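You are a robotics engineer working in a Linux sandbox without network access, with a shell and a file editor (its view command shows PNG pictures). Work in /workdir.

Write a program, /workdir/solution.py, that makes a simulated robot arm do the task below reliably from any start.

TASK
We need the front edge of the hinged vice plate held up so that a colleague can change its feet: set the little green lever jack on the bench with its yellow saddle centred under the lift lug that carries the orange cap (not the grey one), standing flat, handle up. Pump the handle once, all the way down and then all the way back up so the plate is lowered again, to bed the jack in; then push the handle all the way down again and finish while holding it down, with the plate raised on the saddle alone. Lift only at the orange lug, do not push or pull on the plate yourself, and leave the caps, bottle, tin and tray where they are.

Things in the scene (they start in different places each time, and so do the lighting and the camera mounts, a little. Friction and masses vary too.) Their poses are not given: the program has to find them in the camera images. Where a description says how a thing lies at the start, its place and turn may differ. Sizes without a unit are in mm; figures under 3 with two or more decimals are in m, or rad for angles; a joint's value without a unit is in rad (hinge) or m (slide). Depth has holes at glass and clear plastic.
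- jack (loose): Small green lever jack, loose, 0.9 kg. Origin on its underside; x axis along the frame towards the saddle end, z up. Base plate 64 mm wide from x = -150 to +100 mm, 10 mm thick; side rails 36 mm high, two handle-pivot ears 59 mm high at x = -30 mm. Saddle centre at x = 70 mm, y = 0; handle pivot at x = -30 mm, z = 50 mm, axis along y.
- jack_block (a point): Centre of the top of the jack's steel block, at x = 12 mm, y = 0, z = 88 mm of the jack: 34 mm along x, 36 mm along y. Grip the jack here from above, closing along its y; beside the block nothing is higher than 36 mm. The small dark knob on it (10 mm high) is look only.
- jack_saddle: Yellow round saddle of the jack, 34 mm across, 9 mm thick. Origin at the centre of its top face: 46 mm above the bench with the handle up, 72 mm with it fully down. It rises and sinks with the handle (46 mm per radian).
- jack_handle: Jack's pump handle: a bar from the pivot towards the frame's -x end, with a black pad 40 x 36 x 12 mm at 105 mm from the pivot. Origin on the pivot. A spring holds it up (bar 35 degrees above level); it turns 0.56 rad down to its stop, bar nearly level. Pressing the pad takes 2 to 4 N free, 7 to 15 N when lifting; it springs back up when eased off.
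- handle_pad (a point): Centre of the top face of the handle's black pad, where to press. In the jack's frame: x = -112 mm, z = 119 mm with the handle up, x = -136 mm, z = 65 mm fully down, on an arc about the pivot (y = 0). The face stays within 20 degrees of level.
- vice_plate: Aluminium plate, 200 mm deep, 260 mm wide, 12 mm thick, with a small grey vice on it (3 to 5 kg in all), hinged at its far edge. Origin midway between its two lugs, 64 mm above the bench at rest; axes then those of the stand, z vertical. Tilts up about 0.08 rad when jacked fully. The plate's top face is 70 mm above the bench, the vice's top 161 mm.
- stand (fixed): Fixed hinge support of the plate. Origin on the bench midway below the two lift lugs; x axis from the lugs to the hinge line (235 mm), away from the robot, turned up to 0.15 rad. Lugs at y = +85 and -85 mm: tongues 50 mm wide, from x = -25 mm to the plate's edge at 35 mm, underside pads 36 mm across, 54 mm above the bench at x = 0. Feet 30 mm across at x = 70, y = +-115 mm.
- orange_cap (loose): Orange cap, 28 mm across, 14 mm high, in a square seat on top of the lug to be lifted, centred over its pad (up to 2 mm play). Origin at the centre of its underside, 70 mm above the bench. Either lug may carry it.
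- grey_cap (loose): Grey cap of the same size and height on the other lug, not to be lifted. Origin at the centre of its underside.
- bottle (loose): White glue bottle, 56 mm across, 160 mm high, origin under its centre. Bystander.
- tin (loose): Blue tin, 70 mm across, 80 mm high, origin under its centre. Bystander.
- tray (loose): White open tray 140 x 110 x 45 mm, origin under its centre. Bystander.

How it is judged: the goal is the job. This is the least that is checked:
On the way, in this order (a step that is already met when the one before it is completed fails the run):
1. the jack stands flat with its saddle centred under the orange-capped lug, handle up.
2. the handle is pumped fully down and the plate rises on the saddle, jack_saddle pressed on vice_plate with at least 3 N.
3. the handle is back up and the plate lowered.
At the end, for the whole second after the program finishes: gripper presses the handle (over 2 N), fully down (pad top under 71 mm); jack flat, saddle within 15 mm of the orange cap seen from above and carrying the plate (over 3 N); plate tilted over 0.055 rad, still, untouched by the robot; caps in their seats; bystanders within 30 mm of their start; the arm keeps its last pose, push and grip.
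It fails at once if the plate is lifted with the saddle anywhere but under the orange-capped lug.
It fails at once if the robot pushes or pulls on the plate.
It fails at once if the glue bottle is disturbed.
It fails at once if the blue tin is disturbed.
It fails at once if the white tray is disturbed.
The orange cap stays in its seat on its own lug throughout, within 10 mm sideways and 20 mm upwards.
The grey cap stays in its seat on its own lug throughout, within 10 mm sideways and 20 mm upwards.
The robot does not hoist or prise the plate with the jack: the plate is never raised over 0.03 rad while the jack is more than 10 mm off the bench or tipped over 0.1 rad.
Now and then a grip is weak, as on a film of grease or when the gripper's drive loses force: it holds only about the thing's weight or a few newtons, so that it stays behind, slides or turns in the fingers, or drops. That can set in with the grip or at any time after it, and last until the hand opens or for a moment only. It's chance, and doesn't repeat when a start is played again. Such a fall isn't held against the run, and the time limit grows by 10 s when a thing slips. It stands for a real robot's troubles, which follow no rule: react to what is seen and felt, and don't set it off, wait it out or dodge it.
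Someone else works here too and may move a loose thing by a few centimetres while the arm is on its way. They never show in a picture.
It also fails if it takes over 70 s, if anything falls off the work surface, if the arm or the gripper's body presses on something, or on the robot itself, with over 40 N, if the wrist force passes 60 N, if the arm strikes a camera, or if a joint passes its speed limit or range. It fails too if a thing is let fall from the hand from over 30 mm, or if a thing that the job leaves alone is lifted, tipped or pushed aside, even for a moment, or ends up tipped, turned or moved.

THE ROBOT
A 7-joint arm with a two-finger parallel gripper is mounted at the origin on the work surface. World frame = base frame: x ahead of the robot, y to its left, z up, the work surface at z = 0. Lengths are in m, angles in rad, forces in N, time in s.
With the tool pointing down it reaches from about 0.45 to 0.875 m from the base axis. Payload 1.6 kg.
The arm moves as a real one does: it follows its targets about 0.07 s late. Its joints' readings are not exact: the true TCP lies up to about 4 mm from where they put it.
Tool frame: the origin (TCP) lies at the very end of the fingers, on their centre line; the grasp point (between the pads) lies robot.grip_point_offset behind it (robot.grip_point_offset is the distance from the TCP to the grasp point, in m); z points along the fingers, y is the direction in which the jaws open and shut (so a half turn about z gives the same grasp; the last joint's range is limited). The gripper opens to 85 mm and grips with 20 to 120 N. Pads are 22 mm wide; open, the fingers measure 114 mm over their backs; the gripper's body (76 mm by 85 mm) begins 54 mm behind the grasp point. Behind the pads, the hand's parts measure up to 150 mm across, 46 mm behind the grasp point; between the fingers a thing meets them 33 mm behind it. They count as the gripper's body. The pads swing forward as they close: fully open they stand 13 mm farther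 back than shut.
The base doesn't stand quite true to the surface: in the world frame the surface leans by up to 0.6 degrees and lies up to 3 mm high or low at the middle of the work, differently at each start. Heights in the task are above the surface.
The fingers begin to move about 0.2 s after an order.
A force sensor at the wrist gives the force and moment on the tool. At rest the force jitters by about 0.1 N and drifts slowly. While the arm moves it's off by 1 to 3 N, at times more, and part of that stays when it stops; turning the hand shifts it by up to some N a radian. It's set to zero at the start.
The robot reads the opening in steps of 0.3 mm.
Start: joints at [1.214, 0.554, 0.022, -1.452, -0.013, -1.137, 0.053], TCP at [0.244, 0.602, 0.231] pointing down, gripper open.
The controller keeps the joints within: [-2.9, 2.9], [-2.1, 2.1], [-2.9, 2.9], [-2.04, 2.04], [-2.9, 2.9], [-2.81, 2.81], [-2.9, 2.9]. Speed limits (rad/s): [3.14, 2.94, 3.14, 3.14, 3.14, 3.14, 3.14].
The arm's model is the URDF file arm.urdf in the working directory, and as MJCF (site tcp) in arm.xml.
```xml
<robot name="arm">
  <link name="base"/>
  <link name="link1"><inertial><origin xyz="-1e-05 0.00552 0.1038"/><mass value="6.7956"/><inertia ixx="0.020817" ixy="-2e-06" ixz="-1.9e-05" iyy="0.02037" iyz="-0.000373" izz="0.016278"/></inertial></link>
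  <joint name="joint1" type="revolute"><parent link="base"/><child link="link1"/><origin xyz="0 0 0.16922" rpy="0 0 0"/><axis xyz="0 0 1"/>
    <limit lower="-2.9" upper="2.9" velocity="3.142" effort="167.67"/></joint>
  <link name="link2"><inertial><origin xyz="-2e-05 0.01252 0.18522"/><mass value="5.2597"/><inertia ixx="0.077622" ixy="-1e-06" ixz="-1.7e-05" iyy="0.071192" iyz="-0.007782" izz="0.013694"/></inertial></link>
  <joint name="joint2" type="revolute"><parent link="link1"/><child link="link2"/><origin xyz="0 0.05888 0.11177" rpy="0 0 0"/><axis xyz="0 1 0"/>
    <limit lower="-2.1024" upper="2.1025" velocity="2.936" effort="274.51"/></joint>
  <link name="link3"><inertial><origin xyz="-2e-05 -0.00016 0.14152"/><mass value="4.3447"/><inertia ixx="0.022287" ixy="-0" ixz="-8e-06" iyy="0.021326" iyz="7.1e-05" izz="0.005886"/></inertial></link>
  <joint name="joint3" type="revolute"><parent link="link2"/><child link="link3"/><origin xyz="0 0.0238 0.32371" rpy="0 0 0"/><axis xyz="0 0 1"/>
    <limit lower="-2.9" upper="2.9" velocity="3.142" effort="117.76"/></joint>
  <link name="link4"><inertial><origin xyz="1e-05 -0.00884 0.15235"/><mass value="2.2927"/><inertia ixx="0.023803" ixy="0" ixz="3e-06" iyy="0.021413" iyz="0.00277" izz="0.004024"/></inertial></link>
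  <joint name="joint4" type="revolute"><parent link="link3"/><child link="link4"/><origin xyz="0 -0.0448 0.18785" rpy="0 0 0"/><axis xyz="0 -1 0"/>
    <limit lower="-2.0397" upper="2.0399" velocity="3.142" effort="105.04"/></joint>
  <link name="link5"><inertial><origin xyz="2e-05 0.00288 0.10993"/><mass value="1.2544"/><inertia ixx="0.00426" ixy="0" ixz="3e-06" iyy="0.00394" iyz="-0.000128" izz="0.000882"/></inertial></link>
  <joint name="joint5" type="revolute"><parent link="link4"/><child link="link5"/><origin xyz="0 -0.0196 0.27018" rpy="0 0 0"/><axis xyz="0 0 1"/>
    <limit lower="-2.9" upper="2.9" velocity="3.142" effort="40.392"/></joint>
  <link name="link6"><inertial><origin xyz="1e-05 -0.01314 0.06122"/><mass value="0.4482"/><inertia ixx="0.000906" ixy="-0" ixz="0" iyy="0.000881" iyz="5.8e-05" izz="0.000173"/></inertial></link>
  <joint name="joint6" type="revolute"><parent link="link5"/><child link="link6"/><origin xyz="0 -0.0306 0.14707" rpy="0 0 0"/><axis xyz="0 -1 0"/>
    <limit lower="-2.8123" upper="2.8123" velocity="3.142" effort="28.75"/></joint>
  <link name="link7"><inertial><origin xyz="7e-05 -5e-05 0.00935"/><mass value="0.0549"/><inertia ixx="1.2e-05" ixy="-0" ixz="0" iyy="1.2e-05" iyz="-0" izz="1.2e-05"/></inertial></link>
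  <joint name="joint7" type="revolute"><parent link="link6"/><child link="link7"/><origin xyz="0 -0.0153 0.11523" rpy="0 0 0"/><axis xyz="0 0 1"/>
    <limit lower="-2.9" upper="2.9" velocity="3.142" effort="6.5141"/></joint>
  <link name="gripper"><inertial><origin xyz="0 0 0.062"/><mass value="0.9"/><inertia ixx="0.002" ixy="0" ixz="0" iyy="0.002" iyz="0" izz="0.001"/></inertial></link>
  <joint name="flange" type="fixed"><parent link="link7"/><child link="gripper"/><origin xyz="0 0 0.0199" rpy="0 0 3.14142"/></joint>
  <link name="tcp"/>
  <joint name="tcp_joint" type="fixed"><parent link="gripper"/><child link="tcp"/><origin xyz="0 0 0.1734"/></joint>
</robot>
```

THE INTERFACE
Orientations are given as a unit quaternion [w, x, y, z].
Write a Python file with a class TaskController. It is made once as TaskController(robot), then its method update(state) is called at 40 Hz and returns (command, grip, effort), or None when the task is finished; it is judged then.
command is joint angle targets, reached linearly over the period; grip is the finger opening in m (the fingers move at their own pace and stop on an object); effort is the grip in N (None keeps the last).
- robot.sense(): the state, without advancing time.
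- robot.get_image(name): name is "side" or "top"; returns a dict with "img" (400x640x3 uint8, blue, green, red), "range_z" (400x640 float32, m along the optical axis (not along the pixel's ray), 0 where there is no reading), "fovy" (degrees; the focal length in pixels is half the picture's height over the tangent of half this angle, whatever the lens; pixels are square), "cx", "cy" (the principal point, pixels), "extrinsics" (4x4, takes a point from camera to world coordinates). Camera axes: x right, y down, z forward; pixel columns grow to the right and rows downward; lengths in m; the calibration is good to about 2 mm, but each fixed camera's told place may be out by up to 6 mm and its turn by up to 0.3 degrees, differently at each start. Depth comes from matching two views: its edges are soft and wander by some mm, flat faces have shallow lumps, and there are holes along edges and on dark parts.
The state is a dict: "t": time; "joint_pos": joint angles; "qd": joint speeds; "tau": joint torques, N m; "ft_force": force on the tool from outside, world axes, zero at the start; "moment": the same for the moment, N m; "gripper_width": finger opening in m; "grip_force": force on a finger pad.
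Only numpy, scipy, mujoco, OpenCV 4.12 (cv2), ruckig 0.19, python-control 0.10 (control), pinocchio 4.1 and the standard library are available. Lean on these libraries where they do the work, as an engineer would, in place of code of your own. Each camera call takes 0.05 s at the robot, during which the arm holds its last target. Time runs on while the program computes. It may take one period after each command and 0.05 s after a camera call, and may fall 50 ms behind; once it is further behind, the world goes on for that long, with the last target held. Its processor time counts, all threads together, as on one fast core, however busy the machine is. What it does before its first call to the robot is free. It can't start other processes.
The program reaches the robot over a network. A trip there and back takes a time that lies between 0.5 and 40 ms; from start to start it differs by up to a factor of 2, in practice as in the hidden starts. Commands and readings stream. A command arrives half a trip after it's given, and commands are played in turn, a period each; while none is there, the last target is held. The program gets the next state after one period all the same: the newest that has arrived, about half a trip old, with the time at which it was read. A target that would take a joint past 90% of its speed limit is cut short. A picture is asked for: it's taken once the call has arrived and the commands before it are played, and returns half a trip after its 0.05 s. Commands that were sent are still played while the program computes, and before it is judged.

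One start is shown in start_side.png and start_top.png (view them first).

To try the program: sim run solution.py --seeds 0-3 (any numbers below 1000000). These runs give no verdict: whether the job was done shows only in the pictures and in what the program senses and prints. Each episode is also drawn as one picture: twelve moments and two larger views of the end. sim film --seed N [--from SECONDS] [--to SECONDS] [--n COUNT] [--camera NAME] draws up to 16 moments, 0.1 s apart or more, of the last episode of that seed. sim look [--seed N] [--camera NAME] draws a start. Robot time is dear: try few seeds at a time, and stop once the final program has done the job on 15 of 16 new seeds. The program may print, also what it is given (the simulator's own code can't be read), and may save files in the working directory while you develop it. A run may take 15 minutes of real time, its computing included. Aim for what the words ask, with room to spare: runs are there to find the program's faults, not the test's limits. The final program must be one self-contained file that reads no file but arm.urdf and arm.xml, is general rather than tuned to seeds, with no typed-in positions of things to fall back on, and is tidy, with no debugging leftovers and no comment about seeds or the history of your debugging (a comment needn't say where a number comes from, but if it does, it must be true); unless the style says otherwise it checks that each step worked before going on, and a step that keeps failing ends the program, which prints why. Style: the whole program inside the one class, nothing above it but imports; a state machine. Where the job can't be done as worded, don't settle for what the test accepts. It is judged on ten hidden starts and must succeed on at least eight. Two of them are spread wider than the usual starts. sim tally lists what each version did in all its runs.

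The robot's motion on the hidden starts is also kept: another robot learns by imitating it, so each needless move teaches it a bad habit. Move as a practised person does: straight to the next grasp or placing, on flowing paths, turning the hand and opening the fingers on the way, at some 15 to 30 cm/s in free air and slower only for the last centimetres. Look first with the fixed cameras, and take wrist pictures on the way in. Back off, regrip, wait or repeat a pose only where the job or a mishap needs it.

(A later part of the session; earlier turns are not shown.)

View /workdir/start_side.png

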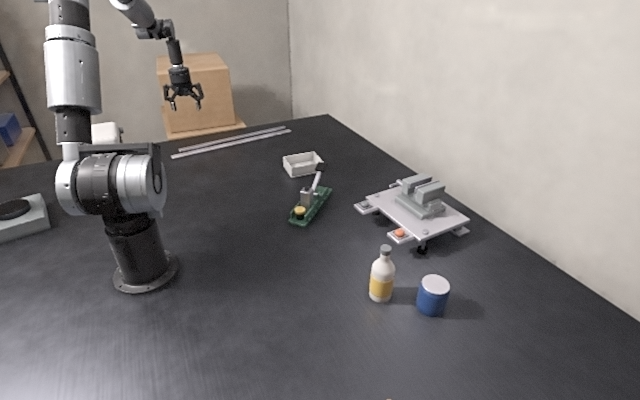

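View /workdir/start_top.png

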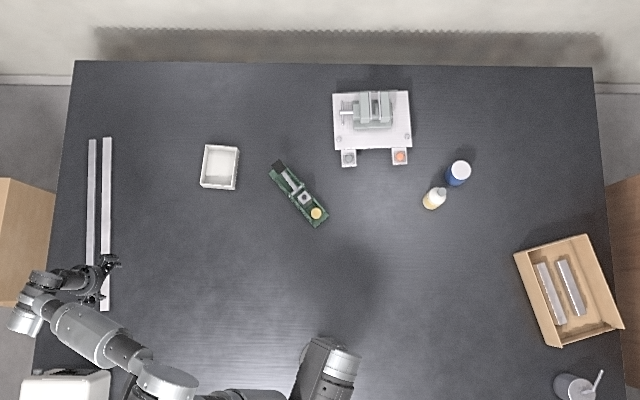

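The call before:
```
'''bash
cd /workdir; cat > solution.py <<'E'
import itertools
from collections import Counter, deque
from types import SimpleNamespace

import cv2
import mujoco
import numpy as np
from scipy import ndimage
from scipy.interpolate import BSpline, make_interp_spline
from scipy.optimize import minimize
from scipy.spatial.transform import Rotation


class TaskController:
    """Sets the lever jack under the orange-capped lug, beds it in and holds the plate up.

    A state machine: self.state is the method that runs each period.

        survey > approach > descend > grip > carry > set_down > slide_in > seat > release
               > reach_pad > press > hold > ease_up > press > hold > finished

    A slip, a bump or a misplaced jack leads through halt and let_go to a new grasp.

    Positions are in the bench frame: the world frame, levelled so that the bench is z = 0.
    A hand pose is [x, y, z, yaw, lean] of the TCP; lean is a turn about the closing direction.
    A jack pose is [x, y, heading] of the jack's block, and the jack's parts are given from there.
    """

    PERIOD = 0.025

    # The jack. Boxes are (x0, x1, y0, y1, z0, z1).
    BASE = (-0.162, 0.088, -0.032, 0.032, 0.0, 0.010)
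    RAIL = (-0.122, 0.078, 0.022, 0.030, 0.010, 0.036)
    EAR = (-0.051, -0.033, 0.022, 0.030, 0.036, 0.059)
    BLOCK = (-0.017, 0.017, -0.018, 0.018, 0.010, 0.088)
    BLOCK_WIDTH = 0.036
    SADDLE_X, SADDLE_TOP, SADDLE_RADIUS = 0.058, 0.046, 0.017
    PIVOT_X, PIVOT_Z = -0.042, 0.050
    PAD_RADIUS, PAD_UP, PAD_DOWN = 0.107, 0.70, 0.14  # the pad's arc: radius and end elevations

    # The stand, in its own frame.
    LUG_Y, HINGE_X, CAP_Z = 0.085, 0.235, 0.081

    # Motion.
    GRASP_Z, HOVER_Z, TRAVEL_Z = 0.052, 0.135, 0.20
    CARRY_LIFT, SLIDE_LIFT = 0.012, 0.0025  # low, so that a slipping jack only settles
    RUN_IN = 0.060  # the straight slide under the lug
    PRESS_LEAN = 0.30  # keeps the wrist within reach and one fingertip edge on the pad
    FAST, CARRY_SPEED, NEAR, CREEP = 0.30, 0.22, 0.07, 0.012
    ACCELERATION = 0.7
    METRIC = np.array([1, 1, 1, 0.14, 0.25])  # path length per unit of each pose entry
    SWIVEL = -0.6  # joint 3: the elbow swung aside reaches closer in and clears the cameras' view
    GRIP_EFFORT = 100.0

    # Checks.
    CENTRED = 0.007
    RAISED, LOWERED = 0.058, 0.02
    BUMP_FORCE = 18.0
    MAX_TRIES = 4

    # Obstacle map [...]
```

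View /workdir/pics/v.png

```text
0 t [0.099 0.033 0.007] jack [ 0.565  0.228 -0.487] cap [ 0.691 -0.158] yaw -0.18 skew 0.00 halfgap [-5.7 -4.1] relook [ 0.1 -0.5 -3.5] sideyaw 0.005 capside [-0.8 -0.2] turn 0.31
1 t [0.109 0.032 0.008] jack [0.525 0.145 2.256] cap [ 0.694 -0.02 ] yaw 0.12 skew 0.00 halfgap [ 4.2 -4.7] relook [-1.3  1.1 -5. ] sideyaw -0.023 capside [-1.5 -5.7] turn -2.14
2 t [0.104 0.03  0.012] jack [ 0.602  0.117 -0.178] cap [ 0.57  -0.218] yaw -0.16 skew -0.50 halfgap [-3.5  0.7] relook [-1.1  0.3  3.4] sideyaw 0.008 capside [ 1.9 -3.9] turn -0.48
3 t [0.112 0.046 0.015] jack [0.609 0.098 0.397] cap [ 0.681 -0.019] yaw 0.02 skew 0.00 halfgap [1.1 0.7] relook [0.2 0.2 0.6] sideyaw 0.001 capside [-3.8 -3.3] turn -0.38
4 t [0.168 0.033 0.009] jack [0.463 0.138 2.944] cap [ 0.616 -0.037] yaw -0.12 skew 0.00 halfgap [-0.   0.3] relook [ 0.3 -0.2  1. ] sideyaw -0.009 capside [ 0.  -4.7] turn 3.22
5 t [0.096 0.034 0.011] jack [ 0.484  0.079 -1.371] cap [0.635 0.079] yaw -0.04 skew 0.00 halfgap [-0.7  0.5] relook [0.5 0.2 1.3] sideyaw 0.027 capside [-0.4 -3.2] turn 1.33
6 t [0.098 0.04  0.009] jack [0.454 0.206 2.526] cap [0.63  0.156] yaw 0.00 skew 0.00 halfgap [ 1.8 -0.2] relook [-0.3  0.  -4.4] sideyaw -0.018 capside [-1.9 -3.3] turn -2.53
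7 t [0.116 0.031 0.02 ] jack [ 0.537  0.008 -0.573] cap [0.62  0.053] yaw -0.08 skew 0.00 halfgap [-2.8  0.6] relook [-0.6  0.3 -7.8] sideyaw 0.006 capside [-3.  -5.4] turn 0.49
8 t [0.103 0.041 0.009] jack [0.417 0.25  2.119] cap [0.559 0.245] yaw 0.12 skew 0.00 halfgap [-1.9 -4.3] relook [0.5 0.4 5. ] sideyaw 0.010 capside [-2.7 -5.2] turn -2.00
9 t [0.102 0.028 0.012] jack [ 0.52   0.132 -3.143] cap [ 0.59  -0.055] yaw 0.08 skew 0.00 halfgap [-5.7  2.2] relook [-0.1  0.9 -1.5] sideyaw -0.001 capside [-1.8 -5.2] turn -3.06
10 t [0.136 0.041 0.015] jack [ 0.571  0.211 -1.333] cap [ 0.605 -0.127] yaw -0.12 skew 0.00 halfgap [-2.3  2.7] relook [-0.2 -0.5  4.7] sideyaw 0.023 capside [ 1.3 -3.3] turn 1.21
11 t [0.102 0.028 0.009] jack [ 0.522 -0.006 -2.156] cap [0.714 0.013] yaw -0.12 skew 0.00 halfgap [3.5 0.2] relook [-0.3  0.5  1. ] sideyaw -0.002 capside [ -4.6 -10.9] turn 2.04
12 t [0.116 0.031 0.012] jack [ 0.484  0.047 -1.22 ] cap [0.58  0.042] yaw -0.10 skew 0.00 halfgap [-3.6  0.9] relook [ 0.8  0.5 -6. ] sideyaw -0.008 capside [-2.4 -3.7] turn 1.12
13 t [0.096 0.028 0.006] jack [0.488 0.098 1.234] cap [ 0.651 -0.141] yaw -0.08 skew 0.00 halfgap [-1.5 -0.2] relook [-1.1 -0.4 -5. ] sideyaw 0.005 capside [-6.6 -6.2] turn -1.31
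14 t [0.115 0.04  0.011] jack [ 0.555  0.168 -1.106] cap [0.674 0.089] yaw 0.12 skew 0.00 halfgap [-0.7 -4. ] relook [ -0.5  -0.1 -12.3] sideyaw 0.010 capside [-3.  -6.4] turn 1.23
15 t [0.125 0.029 0.015] jack [ 0.621 -0.053  0.447] cap [0.717 0.011] yaw -0.12 skew 0.00 halfgap [-0.1 -2.1] relook [ 0.2 -0.1  1.9] sideyaw 0.012 capside [-5.  -4.1] turn -0.57
```

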